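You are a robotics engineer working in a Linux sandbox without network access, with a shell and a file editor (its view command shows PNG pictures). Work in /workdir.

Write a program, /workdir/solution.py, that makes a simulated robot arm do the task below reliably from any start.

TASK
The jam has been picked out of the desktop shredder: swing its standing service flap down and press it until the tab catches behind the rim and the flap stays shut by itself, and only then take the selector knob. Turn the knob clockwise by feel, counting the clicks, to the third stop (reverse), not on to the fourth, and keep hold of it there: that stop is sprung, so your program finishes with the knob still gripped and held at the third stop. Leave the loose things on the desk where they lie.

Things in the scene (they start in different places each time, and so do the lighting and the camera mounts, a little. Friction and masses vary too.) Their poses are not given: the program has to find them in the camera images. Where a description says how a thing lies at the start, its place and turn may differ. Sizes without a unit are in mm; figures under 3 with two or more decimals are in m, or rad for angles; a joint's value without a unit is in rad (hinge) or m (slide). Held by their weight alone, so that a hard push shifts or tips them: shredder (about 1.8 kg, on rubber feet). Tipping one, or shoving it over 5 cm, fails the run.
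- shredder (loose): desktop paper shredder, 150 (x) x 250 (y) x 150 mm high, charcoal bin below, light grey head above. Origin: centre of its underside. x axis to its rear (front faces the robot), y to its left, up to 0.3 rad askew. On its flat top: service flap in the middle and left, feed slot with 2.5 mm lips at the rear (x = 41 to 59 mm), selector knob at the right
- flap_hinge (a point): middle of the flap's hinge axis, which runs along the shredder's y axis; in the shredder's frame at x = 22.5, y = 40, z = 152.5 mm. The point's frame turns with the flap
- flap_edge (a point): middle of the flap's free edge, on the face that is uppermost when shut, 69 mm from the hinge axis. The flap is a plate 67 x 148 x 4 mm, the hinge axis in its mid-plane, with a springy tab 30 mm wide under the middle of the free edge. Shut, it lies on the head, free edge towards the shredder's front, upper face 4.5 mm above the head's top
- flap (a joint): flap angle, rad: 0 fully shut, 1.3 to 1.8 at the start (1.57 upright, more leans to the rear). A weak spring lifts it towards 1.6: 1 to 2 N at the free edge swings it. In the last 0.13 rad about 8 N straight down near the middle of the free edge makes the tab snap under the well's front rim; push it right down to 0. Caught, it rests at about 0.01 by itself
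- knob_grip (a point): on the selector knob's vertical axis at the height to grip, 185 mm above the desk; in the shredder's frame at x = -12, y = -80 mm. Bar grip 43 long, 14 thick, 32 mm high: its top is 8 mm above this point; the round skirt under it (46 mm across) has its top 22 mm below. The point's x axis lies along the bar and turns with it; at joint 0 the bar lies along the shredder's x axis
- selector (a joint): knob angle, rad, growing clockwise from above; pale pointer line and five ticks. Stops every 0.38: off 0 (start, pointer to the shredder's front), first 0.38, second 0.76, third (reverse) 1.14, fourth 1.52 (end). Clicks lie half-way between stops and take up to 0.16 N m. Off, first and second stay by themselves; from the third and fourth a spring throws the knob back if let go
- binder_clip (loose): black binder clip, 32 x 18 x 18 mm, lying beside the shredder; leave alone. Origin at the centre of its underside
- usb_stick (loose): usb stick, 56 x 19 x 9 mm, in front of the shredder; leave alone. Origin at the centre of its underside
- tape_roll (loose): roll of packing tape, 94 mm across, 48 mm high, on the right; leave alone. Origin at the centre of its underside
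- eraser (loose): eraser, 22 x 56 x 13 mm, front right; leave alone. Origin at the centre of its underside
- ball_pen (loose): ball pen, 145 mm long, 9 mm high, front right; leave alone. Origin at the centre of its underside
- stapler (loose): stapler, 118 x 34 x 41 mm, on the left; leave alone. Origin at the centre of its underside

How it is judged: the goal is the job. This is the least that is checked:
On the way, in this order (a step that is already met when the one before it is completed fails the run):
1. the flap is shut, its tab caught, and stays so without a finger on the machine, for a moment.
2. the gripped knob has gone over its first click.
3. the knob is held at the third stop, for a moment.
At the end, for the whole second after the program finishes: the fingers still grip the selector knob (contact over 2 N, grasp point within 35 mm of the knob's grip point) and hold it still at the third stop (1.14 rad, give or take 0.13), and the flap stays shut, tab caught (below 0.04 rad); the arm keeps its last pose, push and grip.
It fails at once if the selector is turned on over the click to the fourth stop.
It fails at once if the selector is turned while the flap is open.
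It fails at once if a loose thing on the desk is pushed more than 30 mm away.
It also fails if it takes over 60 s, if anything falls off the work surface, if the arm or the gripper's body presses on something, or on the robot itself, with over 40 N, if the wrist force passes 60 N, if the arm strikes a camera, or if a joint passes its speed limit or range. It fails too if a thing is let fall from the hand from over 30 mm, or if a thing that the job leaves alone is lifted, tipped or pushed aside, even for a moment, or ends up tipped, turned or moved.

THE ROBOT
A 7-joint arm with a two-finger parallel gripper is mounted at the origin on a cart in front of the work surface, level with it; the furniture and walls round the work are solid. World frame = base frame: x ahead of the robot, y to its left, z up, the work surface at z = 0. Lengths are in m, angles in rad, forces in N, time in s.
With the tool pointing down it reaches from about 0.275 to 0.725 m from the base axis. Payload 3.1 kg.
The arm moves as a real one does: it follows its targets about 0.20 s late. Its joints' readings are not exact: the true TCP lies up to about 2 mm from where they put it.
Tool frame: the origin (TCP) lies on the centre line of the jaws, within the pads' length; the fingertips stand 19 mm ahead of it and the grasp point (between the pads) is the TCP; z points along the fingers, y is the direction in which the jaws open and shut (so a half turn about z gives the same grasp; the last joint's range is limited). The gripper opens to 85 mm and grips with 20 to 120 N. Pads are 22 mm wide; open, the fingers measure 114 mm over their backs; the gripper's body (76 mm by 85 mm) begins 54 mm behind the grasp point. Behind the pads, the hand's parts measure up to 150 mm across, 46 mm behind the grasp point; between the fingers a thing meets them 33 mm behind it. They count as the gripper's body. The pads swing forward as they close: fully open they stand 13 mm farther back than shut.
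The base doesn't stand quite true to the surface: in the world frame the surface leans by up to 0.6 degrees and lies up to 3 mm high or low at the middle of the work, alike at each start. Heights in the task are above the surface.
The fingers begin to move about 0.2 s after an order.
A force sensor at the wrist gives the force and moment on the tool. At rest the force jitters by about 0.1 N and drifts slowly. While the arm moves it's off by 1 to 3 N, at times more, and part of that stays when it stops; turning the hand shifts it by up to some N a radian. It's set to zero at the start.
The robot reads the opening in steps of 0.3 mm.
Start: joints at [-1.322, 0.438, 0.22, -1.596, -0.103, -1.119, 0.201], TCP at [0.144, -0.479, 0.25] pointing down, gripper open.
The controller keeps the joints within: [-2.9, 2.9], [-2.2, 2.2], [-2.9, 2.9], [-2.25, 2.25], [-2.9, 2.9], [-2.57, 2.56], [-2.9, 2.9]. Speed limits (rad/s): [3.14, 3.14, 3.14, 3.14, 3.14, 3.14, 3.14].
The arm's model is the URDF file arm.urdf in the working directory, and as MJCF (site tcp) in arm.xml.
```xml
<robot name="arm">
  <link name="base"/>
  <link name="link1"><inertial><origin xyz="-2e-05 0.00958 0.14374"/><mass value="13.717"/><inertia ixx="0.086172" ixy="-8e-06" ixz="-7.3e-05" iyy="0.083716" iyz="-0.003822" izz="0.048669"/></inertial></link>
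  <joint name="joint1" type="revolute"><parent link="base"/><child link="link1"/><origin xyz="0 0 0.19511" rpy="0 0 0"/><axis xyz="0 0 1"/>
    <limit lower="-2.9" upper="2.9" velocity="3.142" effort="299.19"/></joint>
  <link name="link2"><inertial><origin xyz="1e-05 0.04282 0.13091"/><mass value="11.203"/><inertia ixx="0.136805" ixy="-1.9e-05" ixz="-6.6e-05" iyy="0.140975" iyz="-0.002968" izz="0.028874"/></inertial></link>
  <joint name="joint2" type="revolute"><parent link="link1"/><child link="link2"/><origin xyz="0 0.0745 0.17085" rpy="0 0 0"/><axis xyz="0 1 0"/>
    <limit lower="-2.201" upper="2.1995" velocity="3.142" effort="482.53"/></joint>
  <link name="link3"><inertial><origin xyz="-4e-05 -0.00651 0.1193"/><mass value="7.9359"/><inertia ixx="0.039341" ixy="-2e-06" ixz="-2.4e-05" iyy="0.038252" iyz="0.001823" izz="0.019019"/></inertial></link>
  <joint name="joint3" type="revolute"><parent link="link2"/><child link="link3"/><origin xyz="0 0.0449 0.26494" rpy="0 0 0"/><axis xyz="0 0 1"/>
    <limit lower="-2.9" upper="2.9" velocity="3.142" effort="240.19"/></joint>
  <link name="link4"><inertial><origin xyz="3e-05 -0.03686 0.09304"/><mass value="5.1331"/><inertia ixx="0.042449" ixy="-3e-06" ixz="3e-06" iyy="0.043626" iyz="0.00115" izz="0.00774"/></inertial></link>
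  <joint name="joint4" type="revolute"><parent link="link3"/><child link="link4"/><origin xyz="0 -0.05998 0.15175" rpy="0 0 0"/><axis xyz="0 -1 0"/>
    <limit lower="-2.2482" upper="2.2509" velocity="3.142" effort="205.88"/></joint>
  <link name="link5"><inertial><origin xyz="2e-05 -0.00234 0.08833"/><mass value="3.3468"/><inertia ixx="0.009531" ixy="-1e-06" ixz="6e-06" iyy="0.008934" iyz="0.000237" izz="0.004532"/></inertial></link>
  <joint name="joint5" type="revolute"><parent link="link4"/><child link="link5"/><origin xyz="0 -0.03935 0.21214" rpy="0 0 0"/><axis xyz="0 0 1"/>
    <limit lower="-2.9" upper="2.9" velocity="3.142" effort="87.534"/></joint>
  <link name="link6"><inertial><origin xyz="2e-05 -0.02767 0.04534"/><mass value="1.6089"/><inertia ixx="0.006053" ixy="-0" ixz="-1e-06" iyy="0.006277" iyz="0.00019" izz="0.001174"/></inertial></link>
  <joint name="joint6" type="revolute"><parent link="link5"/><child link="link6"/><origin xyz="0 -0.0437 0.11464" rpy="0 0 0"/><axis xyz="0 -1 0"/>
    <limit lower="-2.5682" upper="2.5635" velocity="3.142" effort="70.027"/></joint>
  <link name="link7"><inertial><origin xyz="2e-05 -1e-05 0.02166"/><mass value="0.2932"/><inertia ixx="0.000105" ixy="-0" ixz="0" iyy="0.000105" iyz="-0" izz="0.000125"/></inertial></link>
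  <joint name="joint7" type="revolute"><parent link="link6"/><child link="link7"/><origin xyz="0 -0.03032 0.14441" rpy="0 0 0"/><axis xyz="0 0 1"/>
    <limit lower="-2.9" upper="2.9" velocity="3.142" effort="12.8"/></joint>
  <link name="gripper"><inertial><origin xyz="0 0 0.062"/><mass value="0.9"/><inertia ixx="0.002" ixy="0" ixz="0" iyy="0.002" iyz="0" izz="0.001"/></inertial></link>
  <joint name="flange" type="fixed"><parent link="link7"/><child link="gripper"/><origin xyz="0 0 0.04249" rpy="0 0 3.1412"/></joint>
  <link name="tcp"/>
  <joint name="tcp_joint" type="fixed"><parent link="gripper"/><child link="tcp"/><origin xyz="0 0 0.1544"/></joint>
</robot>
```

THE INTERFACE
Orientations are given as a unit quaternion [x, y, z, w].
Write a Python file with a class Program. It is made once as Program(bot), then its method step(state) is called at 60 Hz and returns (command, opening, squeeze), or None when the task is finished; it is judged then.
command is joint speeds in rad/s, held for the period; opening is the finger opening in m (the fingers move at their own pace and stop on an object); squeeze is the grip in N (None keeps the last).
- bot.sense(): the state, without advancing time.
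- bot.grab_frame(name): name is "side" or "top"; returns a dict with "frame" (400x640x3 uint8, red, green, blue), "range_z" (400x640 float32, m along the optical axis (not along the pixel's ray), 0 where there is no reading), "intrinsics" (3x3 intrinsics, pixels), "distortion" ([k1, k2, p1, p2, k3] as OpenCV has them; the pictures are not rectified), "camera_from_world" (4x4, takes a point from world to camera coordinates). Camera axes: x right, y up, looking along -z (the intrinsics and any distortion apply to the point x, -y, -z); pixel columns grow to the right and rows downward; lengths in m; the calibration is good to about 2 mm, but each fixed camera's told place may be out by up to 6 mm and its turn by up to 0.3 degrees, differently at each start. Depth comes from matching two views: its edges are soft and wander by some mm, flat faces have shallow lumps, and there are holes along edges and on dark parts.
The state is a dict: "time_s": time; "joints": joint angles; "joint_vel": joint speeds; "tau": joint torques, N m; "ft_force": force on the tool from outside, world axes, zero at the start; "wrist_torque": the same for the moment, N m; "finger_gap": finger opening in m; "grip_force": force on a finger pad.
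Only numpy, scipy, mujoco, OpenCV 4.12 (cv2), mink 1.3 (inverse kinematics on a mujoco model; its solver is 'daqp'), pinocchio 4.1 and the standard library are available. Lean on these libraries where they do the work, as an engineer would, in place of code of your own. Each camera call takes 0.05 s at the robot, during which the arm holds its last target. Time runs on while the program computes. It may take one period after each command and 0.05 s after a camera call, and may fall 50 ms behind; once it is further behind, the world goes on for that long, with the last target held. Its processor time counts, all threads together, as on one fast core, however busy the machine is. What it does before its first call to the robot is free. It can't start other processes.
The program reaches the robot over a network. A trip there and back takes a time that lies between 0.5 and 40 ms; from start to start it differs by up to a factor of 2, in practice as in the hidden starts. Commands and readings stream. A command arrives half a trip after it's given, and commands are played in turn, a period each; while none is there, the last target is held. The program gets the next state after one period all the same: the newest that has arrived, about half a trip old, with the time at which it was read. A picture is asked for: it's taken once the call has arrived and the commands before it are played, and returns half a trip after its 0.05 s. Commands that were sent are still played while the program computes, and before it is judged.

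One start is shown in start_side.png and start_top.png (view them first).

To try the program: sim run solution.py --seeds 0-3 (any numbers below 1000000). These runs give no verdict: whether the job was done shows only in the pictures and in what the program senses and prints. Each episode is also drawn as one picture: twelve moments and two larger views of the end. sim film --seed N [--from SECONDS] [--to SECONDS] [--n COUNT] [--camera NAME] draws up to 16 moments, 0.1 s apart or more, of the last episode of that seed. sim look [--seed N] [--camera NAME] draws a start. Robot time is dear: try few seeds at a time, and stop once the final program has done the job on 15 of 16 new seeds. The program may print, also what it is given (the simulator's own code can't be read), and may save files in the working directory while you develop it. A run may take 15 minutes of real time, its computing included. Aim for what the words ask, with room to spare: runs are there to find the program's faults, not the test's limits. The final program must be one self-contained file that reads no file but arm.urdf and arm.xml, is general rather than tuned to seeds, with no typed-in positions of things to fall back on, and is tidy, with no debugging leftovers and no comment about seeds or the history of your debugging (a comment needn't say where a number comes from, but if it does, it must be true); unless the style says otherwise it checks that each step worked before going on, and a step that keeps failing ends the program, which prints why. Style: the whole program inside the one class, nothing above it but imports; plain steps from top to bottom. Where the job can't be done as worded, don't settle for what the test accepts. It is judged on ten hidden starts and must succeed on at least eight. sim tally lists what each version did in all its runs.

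View /workdir/start_side.png

View /workdir/start_top.png

```bash
cd /workdir; ls -la; cat arm.xml; sim --help; nproc
```

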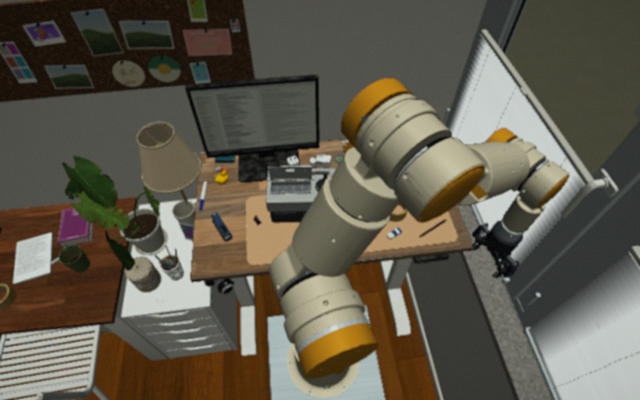

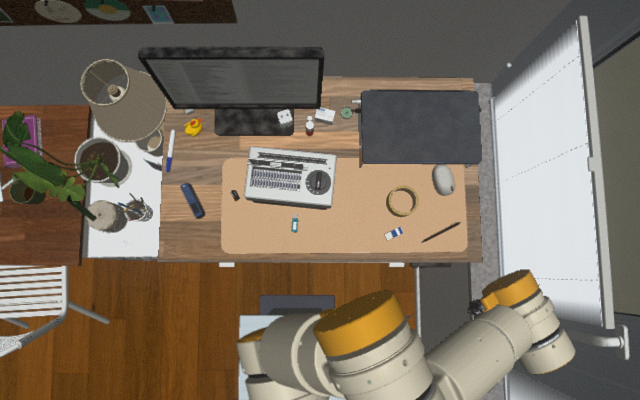

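```text
total 820
drwxr-xr-x  3 agent agent   4096 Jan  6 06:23 .
drwxr-xr-x 23 root  root    4096 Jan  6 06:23 ..
-rw-r--r--  1 agent agent   3505 Jan  1  1970 arm.urdf
-rw-r--r--  1 agent agent   2438 Jan  1  1970 arm.xml
drwxr-xr-x  2 agent agent   4096 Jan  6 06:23 pics
-rw-r--r--  1 agent agent 397237 Jan  1  1970 start_side.png
-rw-r--r--  1 agent agent 421839 Jan  1  1970 start_top.png
<mujoco model="arm">
  <compiler angle="radian" eulerseq="XYZ"/>
  <worldbody>
    <body name="link1" pos="0 0 0.19511" euler="0 0 0">
      <joint name="joint1" axis="0 0 1" range="-2.9 2.9" armature="8.4"/>
      <inertial pos="-2e-05 0.00958 0.14374" mass="13.717" fullinertia="0.086172 0.083716 0.048669 -8e-06 -7.3e-05 -0.003822"/>
      <body name="link2" pos="0 0.0745 0.17085" euler="0 0 0">
        <joint name="joint2" axis="0 1 0" range="-2.201 2.1995" armature="14.5"/>
        <inertial pos="1e-05 0.04282 0.13091" mass="11.203" fullinertia="0.136805 0.140975 0.028874 -1.9e-05 -6.6e-05 -0.002968"/>
        <body name="link3" pos="0 0.0449 0.26494" euler="0 0 0">
          <joint name="joint3" axis="0 0 1" range="-2.9 2.9" armature="4.78"/>
          <inertial pos="-4e-05 -0.00651 0.1193" mass="7.9359" fullinertia="0.039341 0.038252 0.019019 -2e-06 -2.4e-05 0.001823"/>
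          <body name="link4" pos="0 -0.05998 0.15175" euler="0 0 0">
            <joint name="joint4" axis="0 -1 0" range="-2.2482 2.2509" armature="4.61"/>
            <inertial pos="3e-05 -0.03686 0.09304" mass="5.1331" fullinertia="0.042449 0.043626 0.00774 -3e-06 3e-06 0.00115"/>
            <body name="link5" pos="0 -0.03935 0.21214" euler="0 0 0">
              <joint name="joint5" axis="0 0 1" range="-2.9 2.9" armature="0.95"/>
              <inertial pos="2e-05 -0.00234 0.08833" mass="3.3468" fullinertia="0.009531 0.008934 0.004532 -1e-06 6e-06 0.000237"/>
              <body name="link6" pos="0 -0.0437 0.11464" euler="0 0 0">
                <joint name="joint6" axis="0 -1 0" range="-2.5682 2.5635" armature="0.617"/>
                <inertial pos="2e-05 -0.02767 0.04534" mass="1.6089" fullinertia="0.006053 0.006277 0.001174 -0 -1e-06 0.00019"/>
                <body name="link7" pos="0 -0.03032 0.14441" euler="0 0 0">
                  <joint name="joint7" axis="0 0 1" range="-2.9 2.9" armature="0.0614"/>
                  <inertial pos="2e-05 -1e-05 0.02166" mass="0.2932" fullinertia="0.000105 0.000105 0.000125 -0 0 -0"/>
                  <body name="gripper" pos="0 0 0.04249" euler="0 0 3.1412">
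                    <inertial pos="0 0 0.062" mass="0.9" diaginertia="0.002 0.002 0.001"/>
                    <site name="tcp" pos="0 0 0.1544"/>
                  </body>
                </body>
              </body>
            </body>
          </body>
        </body>
      </body>
    </body>
  </worldbody>
</mujoco>usage: sim [-h] {run,look,film,tally} ...

positional arguments:
  {run,look,film,tally}

options:
  -h, --help            show this help message and exit
4
```

```bash
cd /workdir; sim run --help; sim look --help; sim film --help; mkdir -p dev; cat > dev/grab.py <<'E'
import numpy as np, pickle, time
class Program:
    def __init__(s,bot):
        s.bot=bot
    def step(s,st):
        fr={n:[s.bot.grab_frame(n) for _ in range(4 if n=='top' else 2)] for n in('top','side')}
        print(st)
        f=fr['top'][0]; print(f['intrinsics'],f['distortion'],np.linalg.inv(f['camera_from_world']))
        pickle.dump(fr,open('/workdir/dev/fr_%d.pkl'%(time.time_ns()),'wb'))
        return None
E
sim run dev/grab.py --seeds 0-5; ls dev pics
```

```text
usage: sim run [-h] [--seeds SEEDS] [--film] program

positional arguments:
  program

options:
  -h, --help     show this help message and exit
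  --seeds SEEDS
  --film
usage: sim look [-h] [--seed SEED] [--camera CAMERA]

options:
  -h, --help       show this help message and exit
  --seed SEED
  --camera CAMERA
usage: sim film [-h] [--seed SEED] [--from START] [--to STOP] [--n N]
                [--camera CAMERA]

options:
  -h, --help       show this help message and exit
  --seed SEED
  --from START
  --to STOP
  --n N
  --camera CAMERA
seed 0: ran (1.65 s)
  peaks (forces smoothed over 0.04 s; joint_speed as a share of its limit): {'wrist_N': 0.22, 'joint_speed': 0.0}
  printed:
    {'time_s': 0.0, 'joints': array([-1.32167454,  0.43796657,  0.22056419, -1.60165466, -0.10170303,
           -1.11937965,  0.20130405]), 'joint_vel': array([-0.00689889, -0.00214111, -0.00598149,  0.00049046,  0.00046297,
            0.00374718,  0.0004405 ]), 'tau': array([ 3.49473261e-02, -8.79190780e+01, -3.27127670e+00,  2.09095152e+01,
           -1.84818421e+00, -1.83096675e-02,  2.12953045e-02]), 'ft_force': array([0., 0., 0.]), 'wrist_torque': array([-0.0018379 , -0.00118882, -0.0027645 ]), 'grip_force': 0.0, 'finger_gap': 0.08543999999999999}
    [[477.39071753   0.         308.64973156]
     [  0.         477.39071753 204.4753412 ]
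     [  0.           0.           1.        ]] [-0.04761919  0.          0.          0.          0.        ] [[ 0.00263466  0.98886253 -0.14880842  0.29706804]
     [-0.99997934  0.00347788  0.00540654 -0.01737499]
     [ 0.00586386  0.1487911   0.98885126  1.44683036]
     [ 0.          0.          0.          1.        ]]
seed 1: ran (1.62 s)
  peaks (forces smoothed over 0.04 s; joint_speed as a share of its limit): {'wrist_N': 0.22, 'joint_speed': 0.0}
  printed:
    {'time_s': 0.0, 'joints': array([-1.32167152,  0.43796934,  0.22055998, -1.60165766, -0.10170218,
           -1.11937167,  0.20129809]), 'joint_vel': array([-0.00642929, -0.00094848,  0.00014544,  0.00326863,  0.00086608,
            0.00130956,  0.00136055]), 'tau': array([ 3.80466895e-02, -8.78960158e+01, -3.26018986e+00,  2.09369682e+01,
           -1.82764069e+00, -9.45216410e-03,  2.09342124e-02]), 'ft_force': array([0., 0., 0.]), 'wrist_torque': array([ 0.00272803, -0.00624161,  0.00184665]), 'grip_force': 0.0, 'finger_gap': 0.08543999999999999}
    [[477.39071753   0.         308.64973156]
     [  0.         477.39071753 204.4753412 ]
     [  0.           0.           1.        ]] [-0.04761919  0.          0.          0.          0.        ] [[-0.019149    0.9920414  -0.12444748  0.29683131]
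     [-0.99978461 -0.01800315  0.0103257  -0.02808232]
     [ 0.00800307  0.1246184   0.99217247  1.44238739]
     [ 0.          0.          0.          1.        ]]
seed 2: ran (1.62 s)
  peaks (forces smoothed over 0.04 s; joint_speed as a share of its limit): {'wrist_N': 0.22, 'joint_speed': 0.0}
  printed:
    {'time_s': 0.0, 'joints': array([-1.32166746,  0.43796944,  0.22056192, -1.60165494, -0.10170546,
           -1.11936925,  0.2013001 ]), 'joint_vel': array([-0.00168562,  0.00033283, -0.00139735, -0.00185074,  0.00046964,
           -0.00032903,  0.00036786]), 'tau': array([ 3.45312750e-02, -8.79171843e+01, -3.29465815e+00,  2.09092636e+01,
           -1.84186607e+00, -1.67444683e-02, -3.65011915e-03]), 'ft_force': array([0., 0., 0.]), 'wrist_torque': array([ 0.00068705,  0.00358436, -0.00195218]), 'grip_force': 0.0, 'finger_gap': 0.08543999999999999}
    [[477.39071753   0.         308.64973156]
     [  0.         477.39071753 204.4753412 ]
     [  0.           0.           1.        ]] [-0.04761919  0.          0.          0.          0.        ] [[-2.91739709e-02  9.89038287e-01 -1.44748562e-01  2.83187155e-01]
     [-9.99568813e-01 -2.93482802e-02  9.31398995e-04 -3.54985160e-02]
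     [-3.32693211e-03  1.44713321e-01  9.89468032e-01  1.47132411e+00]
     [ 0.00000000e+00  0.00000000e+00  0.00000000e+00  1.00000000e+00]]
seed 3: ran (1.63 s)
  peaks (forces smoothed over 0.04 s; joint_speed as a share of its limit): {'wrist_N': 0.22, 'joint_speed': 0.0}
  printed:
    {'time_s': 0.0, 'joints': array([-1.32167039,  0.4379689 ,  0.22055891, -1.60165528, -0.10169812,
           -1.11937326,  0.20130105]), 'joint_vel': array([-3.36192185e-03,  9.66630396e-04, -3.95561912e-03, -1.10302389e-03,
           -1.08620797e-03, -3.08204020e-03, -5.09322345e-05]), 'tau': array([ 5.79454270e-02, -8.79073359e+01, -3.28261763e+00,  2.08882020e+01,
           -1.84246565e+00, -3.35858435e-03,  2.57473937e-02]), 'ft_force': array([0., 0., 0.]), 'wrist_torque': array([-0.00181562, -0.00252405, -0.00385971]), 'grip_force': 0.0, 'finger_gap': 0.08543999999999999}
    [[477.39071753   0.         308.64973156]
     [  0.         477.39071753 204.4753412 ]
     [  0.           0.           1.        ]] [-0.04761919  0.          0.          0.          0.        ] [[-1.24131029e-02  9.91208051e-01 -1.31728943e-01  2.98422643e-01]
     [-9.99922778e-01 -1.23832374e-02  1.04593353e-03 -3.59437754e-02]
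     [-5.94493039e-04  1.31731754e-01  9.91285222e-01  1.46619839e+00]
     [ 0.00000000e+00  0.00000000e+00  0.00000000e+00  1.00000000e+00]]
seed 4: ran (1.63 s)
  peaks (forces smoothed over 0.04 s; joint_speed as a share of its limit): {'wrist_N': 0.22, 'joint_speed': 0.0}
  printed:
    {'time_s': 0.0, 'joints': array([-1.32167081,  0.43796946,  0.22056107, -1.60165286, -0.10170155,
           -1.11937347,  0.20129451]), 'joint_vel': array([-4.61600981e-03, -2.23719324e-03, -4.79618873e-03,  1.24784743e-03,
            1.45455840e-04, -1.77135452e-03, -5.92586653e-05]), 'tau': array([ 4.28075487e-02, -8.79358486e+01, -3.29104531e+00,  2.09134930e+01,
           -1.85295693e+00,  1.36164586e-02, -9.23693602e-03]), 'ft_force': array([0., 0., 0.]), 'wrist_torque': array([ 0.00716908, -0.00514914,  0.00769878]), 'grip_force': 0.0, 'finger_gap': 0.08543999999999999}
    [[477.39071753   0.         308.64973156]
     [  0.         477.39071753 204.4753412 ]
     [  0.           0.           1.        ]] [-0.04761919  0.          0.          0.          0.        ] [[-0.03212258  0.98788457 -0.15182953  0.29870556]
     [-0.99946115 -0.03072327  0.01155394 -0.02889746]
     [ 0.00674926  0.15211886  0.98833916  1.43891148]
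     [ 0.          0.          0.          1.        ]]
seed 5: ran (1.64 s)
  peaks (forces smoothed over 0.04 s; joint_speed as a share of its limit): {'wrist_N': 0.22, 'joint_speed': 0.0}
  printed:
    {'time_s': 0.0, 'joints': array([-1.32167016,  0.43796627,  0.22056029, -1.60165988, -0.10170098,
           -1.11937726,  0.20129359]), 'joint_vel': array([-0.00526265, -0.00365778, -0.00234532,  0.0004404 ,  0.00032933,
           -0.00517836, -0.00192118]), 'tau': array([ 5.24267377e-02, -8.79414500e+01, -3.26990843e+00,  2.08775866e+01,
           -1.85711856e+00, -2.24719302e-02,  3.07066428e-02]), 'ft_force': array([0., 0., 0.]), 'wrist_torque': array([-0.00060587,  0.00162172,  0.00259964]), 'grip_force': 0.0, 'finger_gap': 0.08543999999999999}
    [[477.39071753   0.         308.64973156]
     [  0.         477.39071753 204.4753412 ]
     [  0.           0.           1.        ]] [-0.04761919  0.          0.          0.          0.        ] [[-0.02012031  0.98727115 -0.15776834  0.27218506]
     [-0.99978597 -0.01910796  0.007931   -0.02921394]
     [ 0.00481542  0.15789415  0.9874443   1.47038934]
     [ 0.          0.          0.          1.        ]]
6 run
dev:
fr_1799216688045699878.pkl
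fr_1799216688073680913.pkl
fr_1799216688251995499.pkl
fr_1799216688485824865.pkl
fr_1799216705818327503.pkl
fr_1799216706636806453.pkl
grab.py

pics:
```

```bash
cd /workdir; cat > dev/v1.py <<'E'
import numpy as np,pickle,glob,cv2
def ortho(f,z,x0=0.3,x1=0.75,y0=-.25,y1=.3,res=.001):
    xs=np.arange(x1,x0,-res);ys=np.arange(y1,y0,-res)
    X,Y=np.meshgrid(xs,ys,indexing='ij');P=np.stack([X,Y,X*0+z],-1).reshape(-1,3)
    T=f['camera_from_world'];c=(P@T[:3,:3].T+T[:3,3])*[1,-1,-1]
    uv=cv2.projectPoints(c,np.zeros(3),np.zeros(3),f['intrinsics'],np.array(f['distortion']))[0].reshape(*X.shape,2).astype('f4')
    return uv
rows=[]
for p in sorted(glob.glob('dev/fr_*.pkl')):
    fr=pickle.load(open(p,'rb'));f=fr['top'][0]
    img=np.mean([g['frame'] for g in fr['top']],0).astype('u1')
    d=f['range_z']
    H,W=d.shape
    uv=np.stack(np.meshgrid(np.arange(W),np.arange(H)),-1).reshape(-1,1,2).astype('f8')
    n=cv2.undistortPoints(uv,f['intrinsics'],np.array(f['distortion'])).reshape(H,W,2)
    c=np.dstack([n[...,0]*d,-n[...,1]*d,-d]);Ti=np.linalg.inv(f['camera_from_world']);P=c@Ti[:3,:3].T+Ti[:3,3]
    z=P[...,2];zc=cv2.applyColorMap(np.clip((z-.12)/.12*255,0,255).astype('u1'),cv2.COLORMAP_JET);zc[d==0]=0
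    m=ortho(f,.15)
    rows.append(np.hstack([cv2.remap(img[...,::-1],m,None,cv2.INTER_CUBIC),cv2.remap(zc,m,None,cv2.INTER_NEAREST)]))
    print(np.linalg.inv(fr['side'][0]['camera_from_world'])[:3,3], np.std(fr['top'][0]['range_z'][170:190,260:300]-fr['top'][1]['range_z'][170:190,260:300]),np.std(fr['top'][0]['frame'][170:190,260:300]*1.-fr['top'][1]['frame'][170:190,260:300]))
cv2.imwrite('dev/a.png',np.vstack(rows[:3]));cv2.imwrite('dev/b.png',np.vstack(rows[3:]))
E
python3 dev/v1.py
```

View /workdir/dev/a.png

View /workdir/dev/b.png

```text
[-0.29015163  0.06663785  1.21889709] 0.35671037 2.8815859047387233
[-0.29521644  0.07170891  1.22380577] 0.24176326 2.7794183731593116
[-0.31286602  0.06663045  1.20067323] 0.33165237 2.715363184220892
[-0.3132085   0.06416887  1.21566977] 0.3927457 2.584999462712173
[-0.30524785  0.07299454  1.22495172] 0.22077279 2.7029728682302547
[-0.28329964  0.06228579  1.20868153] 0.37340805 2.516611478423583
```

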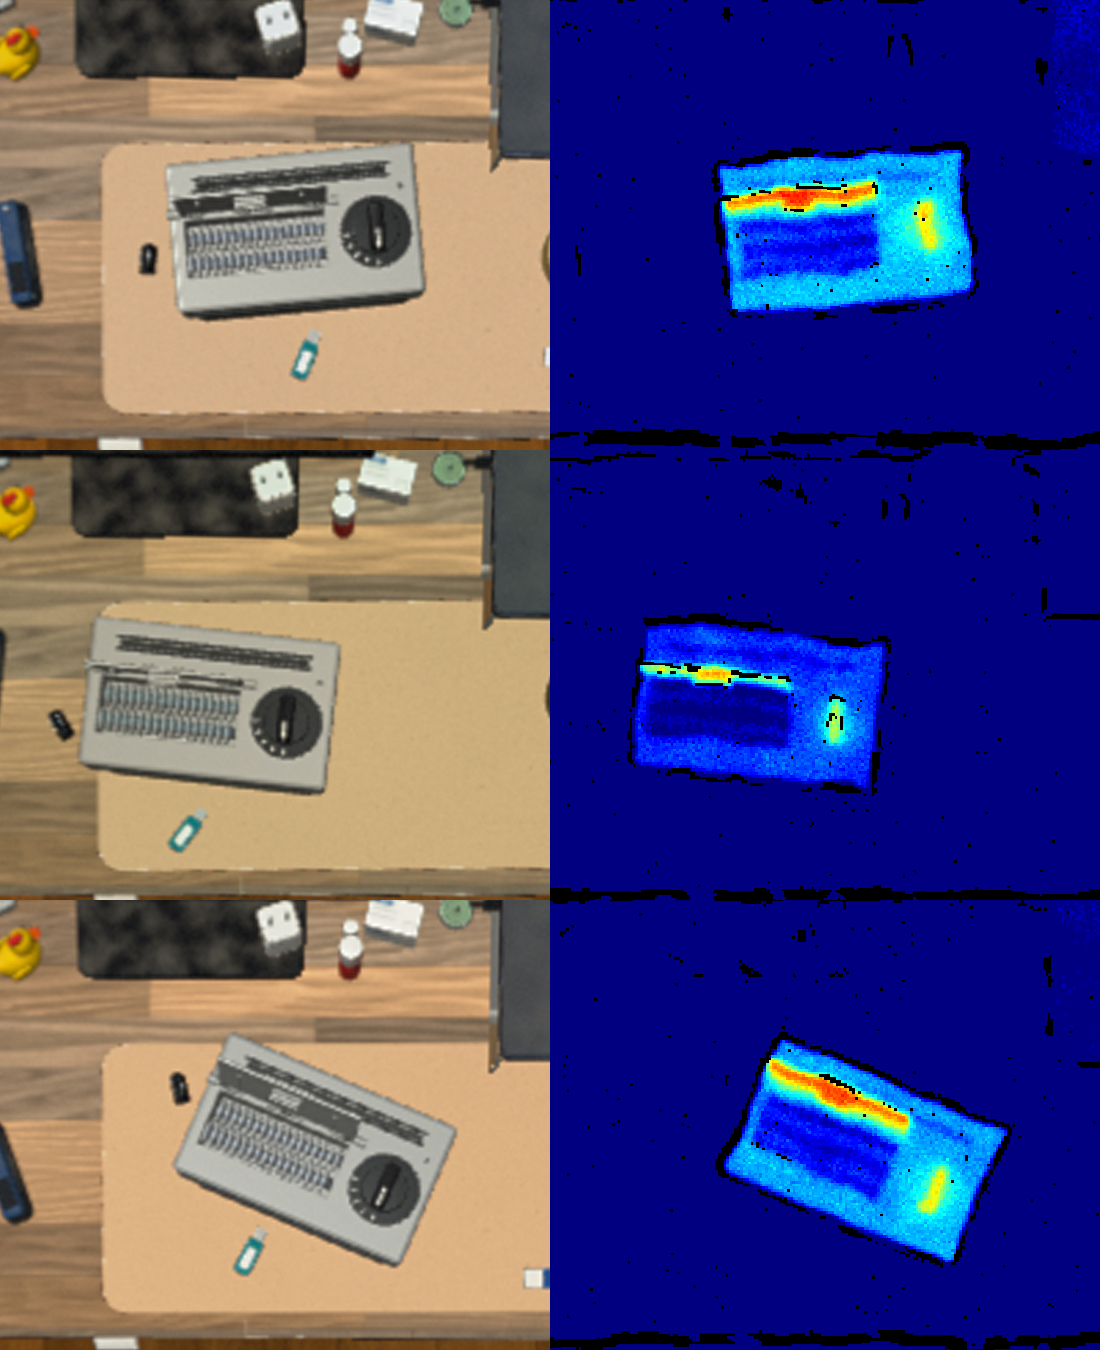

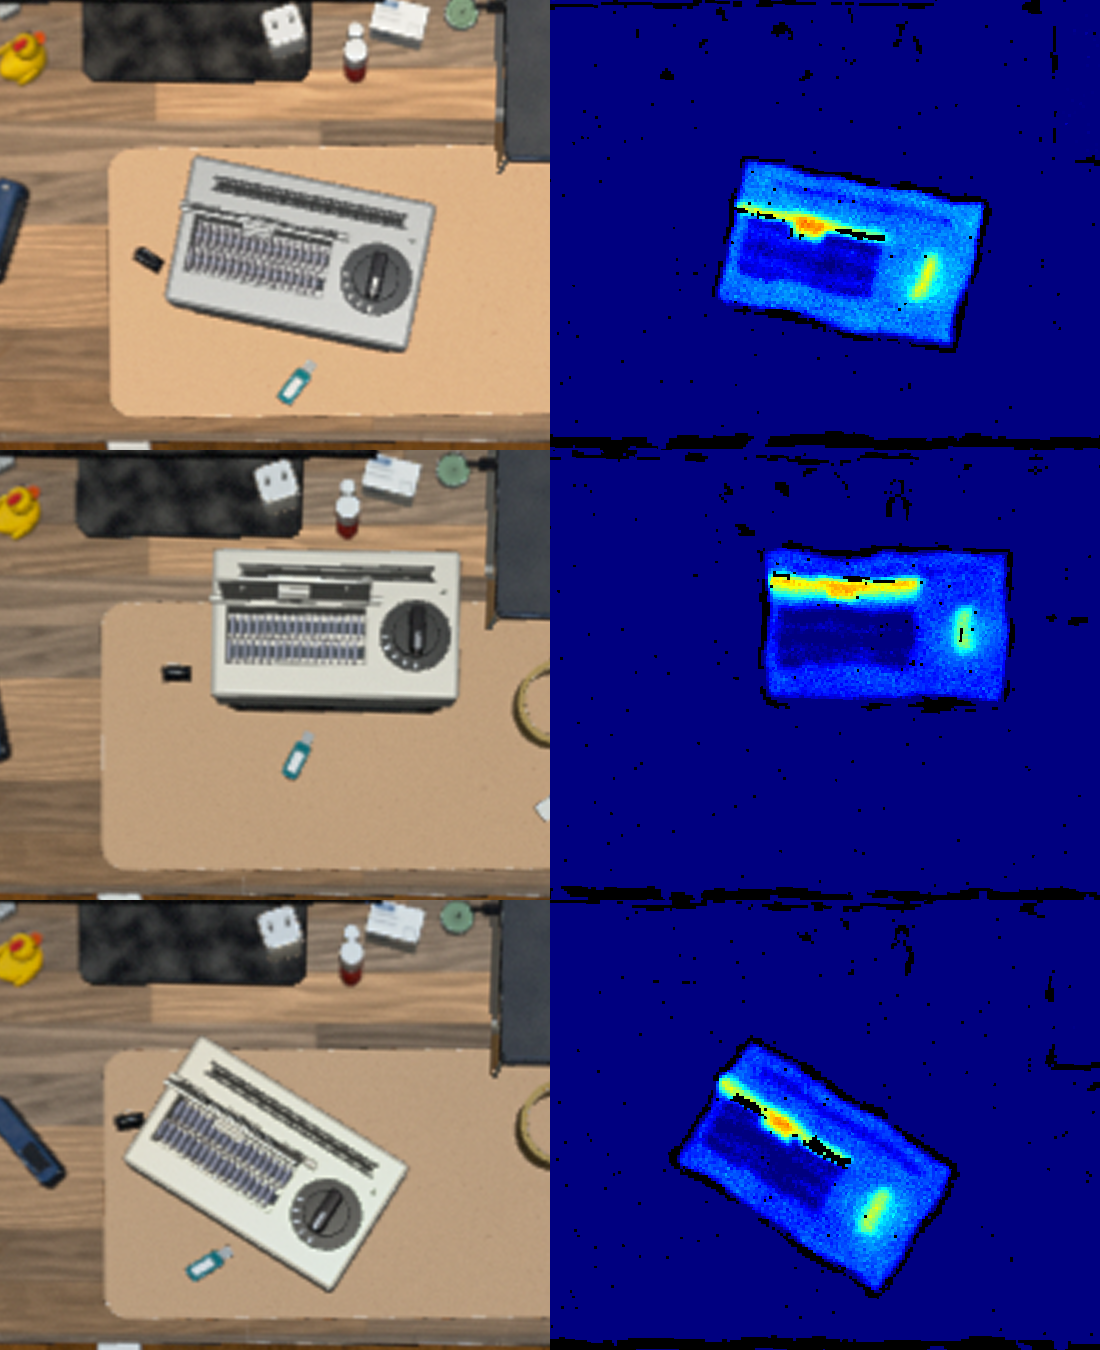

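```bash
cd /workdir; cat > dev/v2.py <<'E'
import numpy as np,pickle,glob,cv2
import matplotlib; matplotlib.use('Agg'); import matplotlib.pyplot as plt
fr=pickle.load(open(sorted(glob.glob('dev/fr_*.pkl'))[4],'rb'))
fig,ax=plt.subplots(2,2,figsize=(16,13))
for i,nm in enumerate(('top','side')):
    f=fr[nm][0];d=f['range_z'];H,W=d.shape
    uv=np.stack(np.meshgrid(np.arange(W),np.arange(H)),-1).reshape(-1,1,2).astype('f8')
    n=cv2.undistortPoints(uv,f['intrinsics'],np.array(f['distortion'])).reshape(H,W,2)
    c=np.dstack([n[...,0]*d,-n[...,1]*d,-d]);Ti=np.linalg.inv(f['camera_from_world']);P=(c@Ti[:3,:3].T+Ti[:3,3])[d>0]
    P=P[P[:,2]>-.05];P=P[np.argsort(P[:,2])]
    s=ax[i,0].scatter(-P[:,1],P[:,0],c=P[:,2],s=2,cmap='jet',vmin=0,vmax=.5);ax[i,0].set_xlim(-.8,.9);ax[i,0].set_ylim(-.2,1);ax[i,0].grid();plt.colorbar(s)
    Q=P[(abs(P[:,1])<.3)];ax[i,1].scatter(Q[:,0],Q[:,2],c=Q[:,1],s=2);ax[i,1].set_xlim(.2,1);ax[i,1].set_ylim(-.05,.7);ax[i,1].grid()
plt.tight_layout();plt.savefig('dev/a.png',dpi=80)
E
python3 dev/v2.py
python3 - <<'E'
import mujoco,numpy as np
m=mujoco.MjModel.from_xml_path('/workdir/arm.xml');d=mujoco.MjData(m)
d.qpos[:]=[-1.322, 0.438, 0.22, -1.596, -0.103, -1.119, 0.201];mujoco.mj_kinematics(m,d);print(d.site_xpos,d.site_xmat.reshape(3,3),d.xpos)
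E
```

View /workdir/dev/a.png

```text
[[ 0.14428352 -0.4787255   0.25014602]] [[ 2.88917393e-01 -9.57354030e-01  4.23171607e-05]
 [-9.57354030e-01 -2.88917392e-01  4.14653334e-05]
 [-2.74708403e-05 -5.24925603e-05 -9.99999998e-01]] [[ 0.          0.          0.        ]
 [ 0.          0.          0.19511   ]
 [ 0.07220611  0.0183447   0.36596   ]
 [ 0.14339302 -0.07950812  0.60589012]
 [ 0.10542808 -0.16779014  0.73776358]
 [ 0.16057195 -0.35284314  0.64150173]
 [ 0.17096839 -0.46437131  0.59144775]
 [ 0.14427519 -0.47873367  0.44703602]
 [ 0.14427699 -0.47873191  0.40454602]]
Traceback (most recent call last):
  File "/workdir/dev/v2.py", line 2, in <module>
    import matplotlib; matplotlib.use('Agg'); import matplotlib.pyplot as plt
    ^^^^^^^^^^^^^^^^^
ModuleNotFoundError: No module named 'matplotlib'
```

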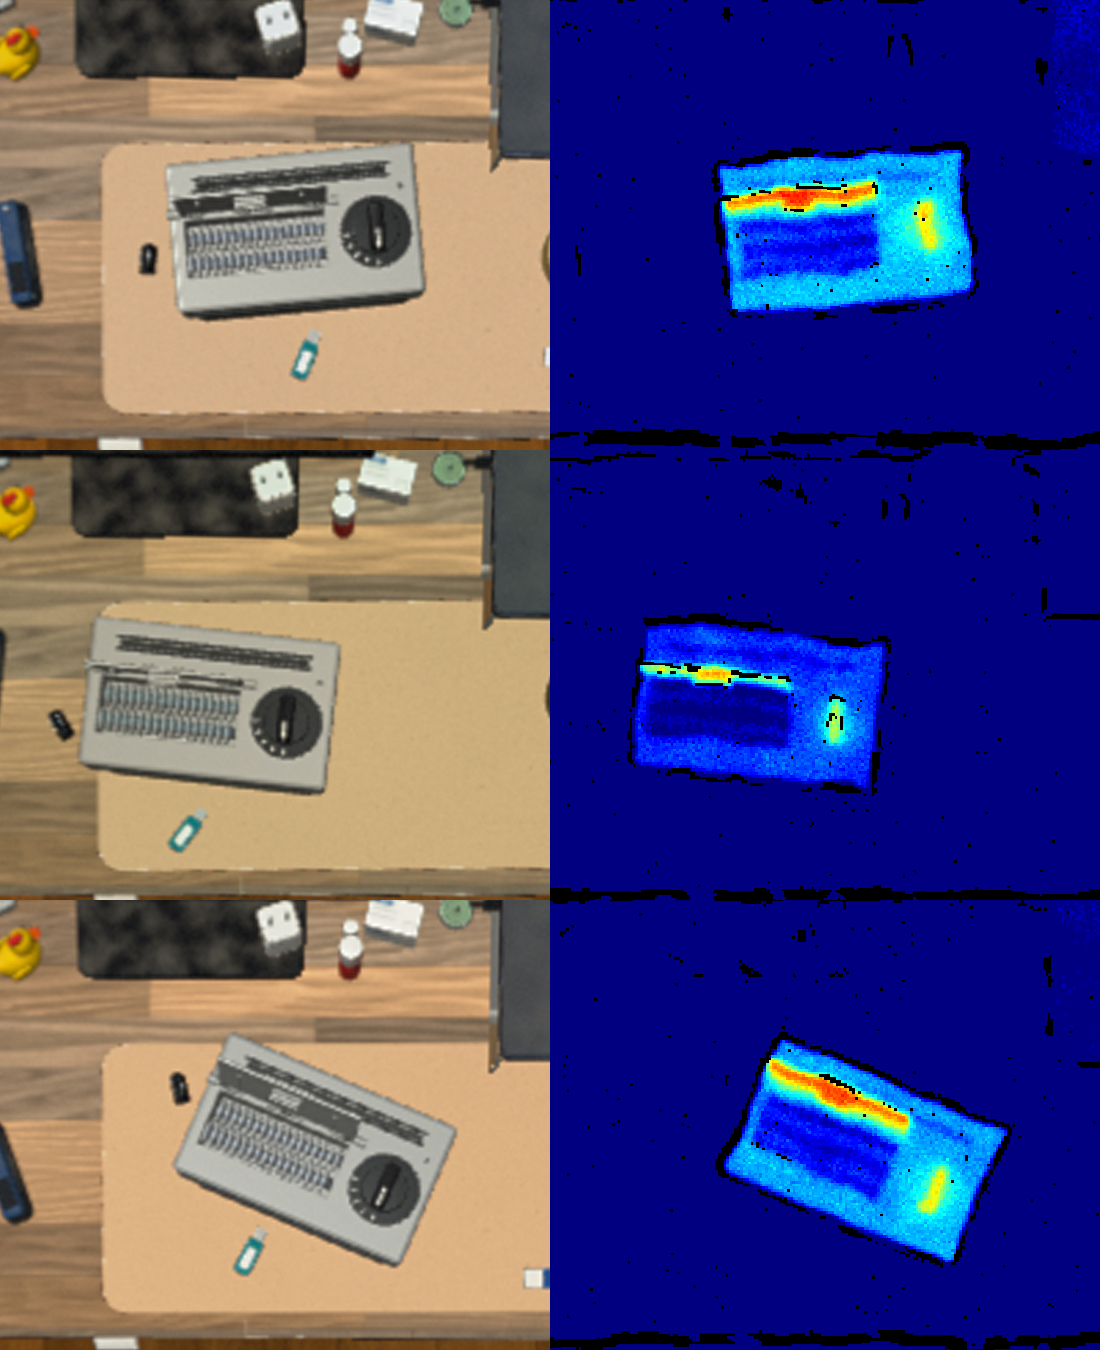

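```bash
cd /workdir; cat > dev/v2.py <<'E'
import numpy as np,pickle,glob,cv2
fr=pickle.load(open(sorted(glob.glob('dev/fr_*.pkl'))[4],'rb'))
out=[]
for i,nm in enumerate(('top','side')):
    f=fr[nm][0];d=f['range_z'];H,W=d.shape
    uv=np.stack(np.meshgrid(np.arange(W),np.arange(H)),-1).reshape(-1,1,2).astype('f8')
    n=cv2.undistortPoints(uv,f['intrinsics'],np.array(f['distortion'])).reshape(H,W,2)
    c=np.dstack([n[...,0]*d,-n[...,1]*d,-d]);Ti=np.linalg.inv(f['camera_from_world']);P=(c@Ti[:3,:3].T+Ti[:3,3])[d>0]
    P=P[P[:,2]>-.05];P=P[np.argsort(P[:,2])]
    im=np.zeros((600,900,3),'u1');col=cv2.applyColorMap(np.clip(P[:,2]/.5*255,0,255).astype('u1')[:,None],cv2.COLORMAP_JET)[:,0]
    for p,c in zip(P,col): cv2.circle(im,(int((.8-p[1])*500),int((1-p[0])*500)),1,c.tolist(),-1)
    for k in range(12): cv2.line(im,(0,k*50),(900,k*50),(90,90,90));cv2.putText(im,'%.1f'%(1-k*.1),(0,k*50),0,.4,(255,255,255))
    for k in range(18): cv2.line(im,(k*50,0),(k*50,600),(90,90,90));cv2.putText(im,'%.1f'%(.8-k*.1),(k*50,590),0,.4,(255,255,255))
    out.append(im)
    Q=P[(abs(P[:,1]-.1)<.25)&(P[:,2]>.26)&(P[:,0]>.55)];print(np.percentile(Q[:,0],[1,10,50]),Q[:,2].max())
    Q=P[(abs(P[:,1]+.35)<.1)&(P[:,0]>.6)&(P[:,0]<.75)];print(np.percentile(Q[:,2],[1,10,50,90]))
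cv2.imwrite('dev/a.png',np.vstack(out))
E
python3 dev/v2.py
```

View /workdir/dev/a.png

```text
[0.77480092 0.77868153 0.90744903] 0.49285049650546775
[-0.01130444  0.09820914  0.1049908   0.10954901]
[0.77362518 0.77908969 0.9100191 ] 0.6666192105477633
[0.40373867 0.41070466 0.45411735 0.51259204]
```

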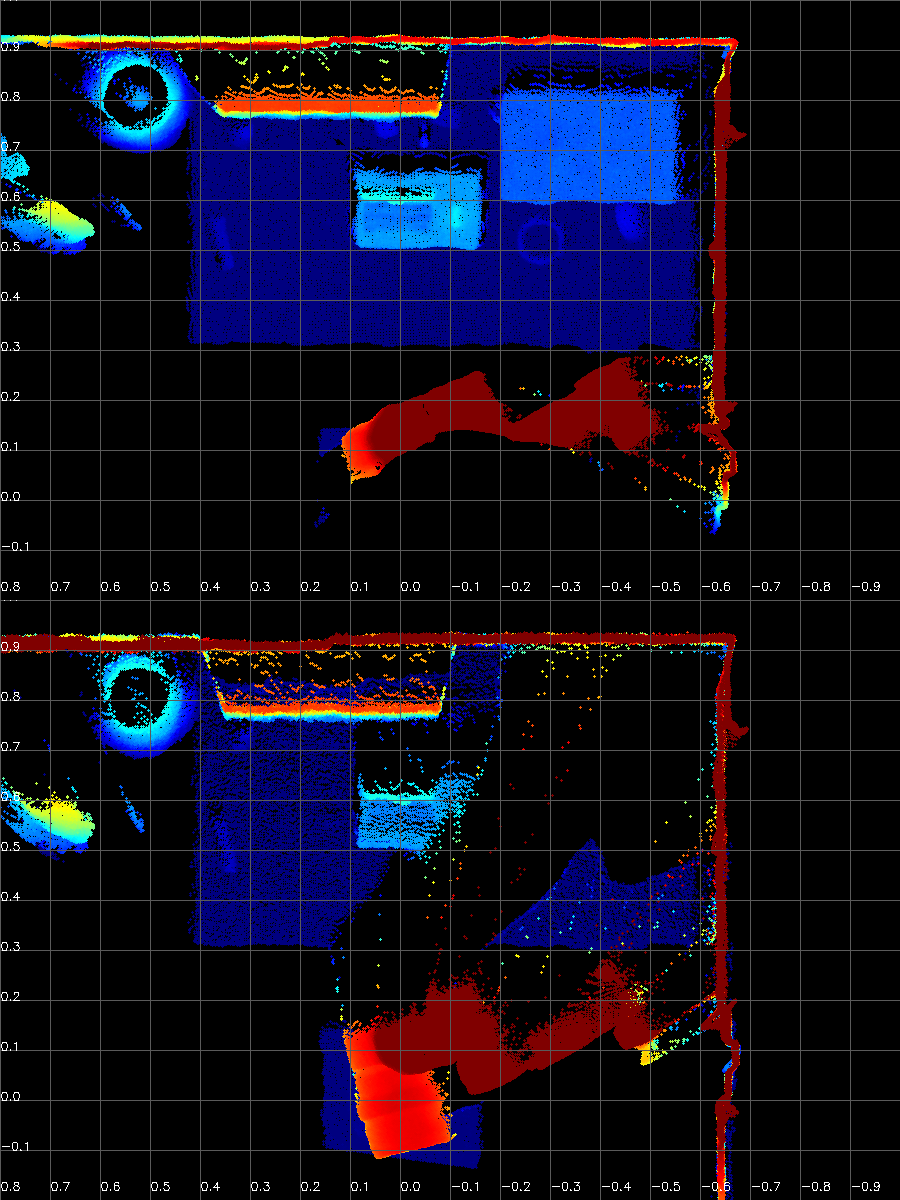

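```bash
cd /workdir; cat > solution.py <<'E'
import cv2
import mink
import mujoco
import numpy as np
from scipy import ndimage, optimize


class Program:
    DT = 1 / 60
    LAG = 0.2
    TIP = 0.019
    HEAD = np.array([0.150, 0.250, 0.150])
    HINGE = np.array([0.0225, 0.040, 0.1525])
    KNOB = np.array([-0.012, -0.080, 0.185])
    STOP = 0.38

    class Failed(Exception):
        pass

    def __init__(self, bot):
        self.bot = bot
        model = mujoco.MjModel.from_xml_path("arm.xml")
        self.target = mink.Configuration(model)
        self.actual = mink.Configuration(model)
        self.reach = mink.FrameTask("tcp", "site", 1.0, 1.0)
        self.posture = mink.PostureTask(model, cost=[0, 0, 0.02, 0, 0, 0, 0], gain=0.01)
        self.posture.set_target(np.zeros(7))
        self.limits = [mink.ConfigurationLimit(model),
                       mink.VelocityLimit(model, {f"joint{i}": 1.5 for i in range(1, 8)})]
        self.opening, self.squeeze = 0.085, 40.0
        self.recent = []
        self.steps = self.job()

    def step(self, state):
        self.state = state
        self.recent = self.recent[-11:] + [np.r_[state["ft_force"], state["wrist_torque"][2]]]
        try:
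            return next(self.steps), self.opening, self.squeeze
        except StopIteration:
            return None
        except self.Failed as why:
            print("Stopped:", why)
            return None

    def job(self):
        self.find_shredder()
        self.target.update(self.state["joints"])
        self.goal = self.pose_of(self.target)
        yield from self.swing_flap()
        yield from self.press_flap()
        yield from self.centre_on_knob()
        yield from self.turn()

    def find_shredder(self):
        shots = [self.bot.grab_frame("top") for _ in range(4)]
        lens, warp = shots[0]["intrinsics"], np.asarray(shots[0]["distortion"], float)
        camera = np.linalg.inv(shots[0]["camera_from_world"])
        depths = np.array([shot["range_z"] for shot in shots])
        depth = depths.sum(0) / np.maximum((depths > 0).sum(0), 1)
        colour = np.mean([shot["frame"] for shot in shots], axis=0, dtype=np.float32)

        pixels = np.indices(depth.shape, np.float32)[::-1].reshape(2, -1).T
        rays = cv2.undistortPoints(pixels[:, None].copy(), lens, warp)[:, 0]
        rays = np.c_[rays[:, 0], -rays[:, 1], -np.ones(len(rays))] @ camera[:3, :3].T
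        rays = rays.reshape(*depth.shape, 3)
        cloud = camera[:3, 3] + rays * depth[..., None]
        on_head = camera[:2, 3] + rays[..., :2] * (self.HEAD[2] - camera[2, 3]) / rays[..., 2:]
        near = (depth > 0) & (cloud[..., 0] > 0.25) & (np.hypot(cloud[..., 0], cloud[..., 1]) < 0.76)
        height = cloud[..., 2] - np.median(cloud[near & (abs(cloud[..., 2]) < 0.03), 2])

        raised = near & (height > self.HEAD[2] - 0.018) & (height < self.HEAD[2] + 0.09)
        labels, _ = ndimage.label(ndimage.binary_opening(raised, np.ones((3, 3))))
        boxes = []
        for label in np.flatnonzero(np.bincount(labels.ravel())[1:] > 1000) + 1:
            centre, size, angle = cv2.minAreaRect(on_head[labels == label].astype(np.float32))
            yaw = np.radians(angle) + (np.pi / 2 if size[0] > size[1] else 0)
            misfit = np.abs(np.sort(size) - self.HEAD[:2]).max()
            boxes.append((misfit, *centre, (yaw + np.pi / 2) % np.pi - np.pi / 2))
        if not boxes or min(boxes)[0] > 0.03:
            raise self.Failed("nothing of the shredder's size is in the top view")

        normals = np.array([[1, 0], [-1, 0], [0, 1], [0, -1]])
        along = np.linspace(-0.85, 0.85, 40)[:, None]
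        outline = np.array([(n + along * n[::-1]) * self.HEAD[:2] / 2 for n in normals])
        pairs = np.array([outline + side * 0.002 * normals[:, None] for side in (-1, 1)])

        def contrast(fit):
            flat = pairs.reshape(-1, 2) @ self.turned(fit[2])[:2, :2].T + fit[:2]
            seen = (np.c_[flat, np.full(len(flat), self.HEAD[2])] - camera[:3, 3]) @ camera[:3, :3]
            uv = cv2.projectPoints(seen * [1, -1, -1], np.zeros(3), np.zeros(3), lens, warp)[0]
            inside, outside = cv2.remap(colour, uv.astype(np.float32), None, cv2.INTER_LINEAR).reshape(2, 4, -1, 3)
            return np.sqrt(np.linalg.norm(inside - outside, axis=-1).mean(1)).sum()

        rough = np.array(min(boxes)[1:])
        simplex = rough + np.vstack([np.zeros(3), np.diag([0.003, 0.003, 0.03])])
        fit = optimize.minimize(lambda p: -contrast(p), rough, method="Nelder-Mead",
                                options=dict(initial_simplex=simplex, xatol=3e-4, fatol=0.01)).x
        self.origin, self.yaw = np.r_[fit[:2], 0.0], fit[2]
        self.axes = self.turned(self.yaw)
        print("shredder", rough.round(4), fit.round(4), min(boxes)[0])

    def swing_flap(self):
        self.opening = 0.0
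        y = self.HINGE[1]
        yield from self.move([0.075, y, 0.28, 0], 0.3)
        yield from self.move([0.075, y, 0.200 + self.TIP, 0], 0.1)
        path = []
        for angle, radius in zip(np.linspace(np.pi / 2, 0.35, 12), np.linspace(0.048, 0.058, 12)):
            path.append([self.HINGE[0] - radius * np.cos(angle) + 0.011, y,
                         self.HINGE[2] + radius * np.sin(angle) + self.TIP, 0])
        path.append([-0.035, y, path[-1][2], 0])
        yield from self.move(path, 0.06)

    def press_flap(self):
        yield from self.wait(0.4)
        z = yield from self.touch([0, 0, -1], 0.03, 0.008, 14)
        print("press", z)
        yield from self.move(np.r_[z[:2], z[2] + 0.012, 0], 0.05)
        yield from self.wait(0.6)
        z = yield from self.touch([0, 0, -1], 0.02, 0.008, 3)
        print("again", z)
        self.top = z[2] - self.TIP - 0.0052
        yield from self.move(np.r_[z[:2], 0.24, 0], 0.1)

    def centre_on_knob(self):
        spot = np.r_[self.KNOB[:2], self.top + 0.039, np.pi / 2]
        self.opening = 0.08
        yield from self.move(np.r_[spot[:2], 0.24, spot[3]], 0.2)
        yield from self.move(spot + [0, 0, -0.004, 0], 0.08)
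        self.opening = 0.07
        ends = []
        for sign in (1, -1):
            yield from self.wait(0.4)
            ends.append((yield from self.touch([sign, 0, 0], 0.04, 0.01, 2.5)))
            yield from self.move(ends[-1] - [sign * 0.005, 0, 0, 0], 0.05)
        print("x", ends, self.state["finger_gap"])
        spot[0] = np.mean(ends, axis=0)[0]
        self.opening = 0.08
        yield from self.move(spot, 0.05)
        spot[3] = 0
        yield from self.move(spot, 0.05)
        self.opening = 0.04
        ends = []
        for sign in (1, -1):
            yield from self.wait(0.6)
            ends.append((yield from self.touch([0, sign, 0], 0.04, 0.01, 2.5)))
            yield from self.move(ends[-1] - [0, sign * 0.005, 0, 0], 0.05)
        print("y", ends, self.state["finger_gap"])
        spot[1] = np.mean(ends, axis=0)[1]
        yield from self.move(spot, 0.05)
        yield from self.wait(0.4)
        self.opening = 0.0
        yield from self.wait(1.2)
        print("grip", self.state["finger_gap"], self.state["grip_force"])

    def turn(self):
        while self.goal[3] > -3 * self.STOP:
            yield self.command(self.goal - [0, 0, 0, 0.25 * self.DT])
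        yield from self.wait(1.0)

    def move(self, path, speed):
        points = np.vstack([self.goal, path])
        legs = np.diff(points, axis=0)
        times = np.r_[0, np.cumsum(np.maximum(np.linalg.norm(legs[:, :3], axis=1) / speed, abs(legs[:, 3]) / 1.0))]
        count = int((times[-1] + 0.25) / self.DT)
        for u in np.linspace(0, 1, count + 1)[1:]:
            t = times[-1] * (1 - np.cos(np.pi * u)) / 2
            yield self.command([np.interp(t, times, column) for column in points.T])

    def touch(self, direction, distance, speed, force):
        zero = self.wrench(12)
        for _ in range(int(distance / speed / self.DT)):
            yield self.command(self.goal + np.r_[direction, 0] * speed * self.DT)
            if (zero - self.wrench(2))[:3] @ direction > force:
                here = self.pose()
                for _ in range(4):
                    yield self.command(self.goal - np.r_[direction, 0] * speed * 0.3 / 4)
                return here
        raise self.Failed("no contact")

    def wait(self, seconds):
        for _ in range(round(seconds / self.DT)):
            yield self.command(self.goal)

    def command(self, goal):
        self.goal = np.array(goal, float)
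        down = self.turned(self.yaw + self.goal[3]) @ np.diag([1, -1, -1])
        self.reach.set_target(mink.SE3.from_rotation_and_translation(
            mink.SO3.from_matrix(down), self.origin + self.axes @ self.goal[:3]))
        speeds = mink.solve_ik(self.target, [self.reach, self.posture], self.DT, "daqp",
                               damping=1e-6, limits=self.limits)
        self.target.integrate_inplace(speeds, self.DT)
        return speeds

    def wrench(self, count):
        mean = np.mean(self.recent[-count:], axis=0)
        return np.r_[mean[:3] @ self.axes, mean[3]]

    def pose(self):
        self.actual.update(self.state["joints"])
        return self.pose_of(self.actual)

    def pose_of(self, arm):
        tcp = arm.get_transform_frame_to_world("tcp", "site").as_matrix()
        x_axis = tcp[:3, 0] @ self.axes
        return np.r_[(tcp[:3, 3] - self.origin) @ self.axes, np.arctan2(x_axis[1], x_axis[0])]

    @staticmethod
    def turned(yaw):
        return mink.SO3.from_z_radians(yaw).as_matrix()
E
cat > dev/off.py <<'E'
import sys,pickle,glob,time,numpy as np,cv2
sys.path.insert(0,'.')
from solution import Program
out=[]
for p in sorted(glob.glob('dev/fr_*.pkl')):
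    fr=pickle.load(open(p,'rb'))
    class B:
        i=0
        def grab_frame(s,n): s.i+=1; return fr[n][s.i%len(fr[n])]
    P=Program(B());t=time.process_time();P.find_shredder();print(time.process_time()-t)
    f=fr['top'][0]
    X,Y=np.meshgrid(np.arange(.1,-.1,-.0005),np.arange(.15,-.15,-.0005),indexing='ij');W=np.stack([X,Y,X*0+.15],-1).reshape(-1,3)@P.axes.T+P.origin
    T=f['camera_from_world'];c=(W@T[:3,:3].T+T[:3,3])*[1,-1,-1]
    uv=cv2.projectPoints(c,np.zeros(3),np.zeros(3),f['intrinsics'],np.array(f['distortion']))[0].reshape(*X.shape,2).astype('f4')
    im=cv2.remap(f['frame'][...,::-1],uv,None,cv2.INTER_CUBIC);cv2.rectangle(im,(50,50),(550,350),(0,0,255));cv2.circle(im,(460,224),70,(0,255,0));out.append(im)
cv2.imwrite('dev/a.png',np.vstack([np.hstack(out[i:i+2]) for i in (0,2,4)]))
E
python3 dev/off.py
cat > dev/mk.sh <<'E'
#!/bin/bash
# solution + logging wrapper
cd /workdir; cat ${1:-solution.py} > dev/logged.py; cat >> dev/logged.py <<'X'

import pickle, time
Base=Program
class Program(Base):
    log=None
    def step(s,st):
        if s.log is None: s.log=[]
        r=Base.step(s,st)
        if hasattr(s,'goal'):
            g=s.steps; names=[]
            while g is not None and hasattr(g,'gi_code'): names.append(g.gi_code.co_name); g=g.gi_yieldfrom
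            s.log.append((np.r_[st['time_s'],s.goal,s.pose(),st['ft_force']@s.axes,st['wrist_torque']@s.axes,st['finger_gap'],st['grip_force'],st['joints']],'/'.join(names[1:])))
        if r is None:
            n='/workdir/dev/log_%d.pkl'%(time.time_ns()%10**12); print(n); pickle.dump(s.log,open(n,'wb'))
        return r
X
E
chmod +x dev/mk.sh
```

View /workdir/dev/a.png

```text
shredder [0.5207 0.0064 0.1019] [0.5238 0.0041 0.0929] 0.004450634121894836
0.4768881399999998
shredder [ 0.4959  0.0921 -0.091 ] [ 0.4983  0.0897 -0.112 ] 0.007358282804489136
0.52258892
shredder [ 0.4991 -0.0148 -0.384 ] [ 0.5028 -0.0154 -0.4051] 0.002657943964004511
0.3980943779999997
shredder [ 4.956e-01  1.000e-04 -1.958e-01] [ 0.4991  0.     -0.2023] 0.004512980580329895
0.42452206599999975
shredder [ 0.5753 -0.0354 -0.0081] [ 0.5771 -0.0352  0.0071] 0.0049184709787368774
0.37270508599999985
shredder [ 0.4871  0.0376 -0.5699] [ 0.4868  0.039  -0.5695] 0.0029187440872192327
0.3659676120000004
```

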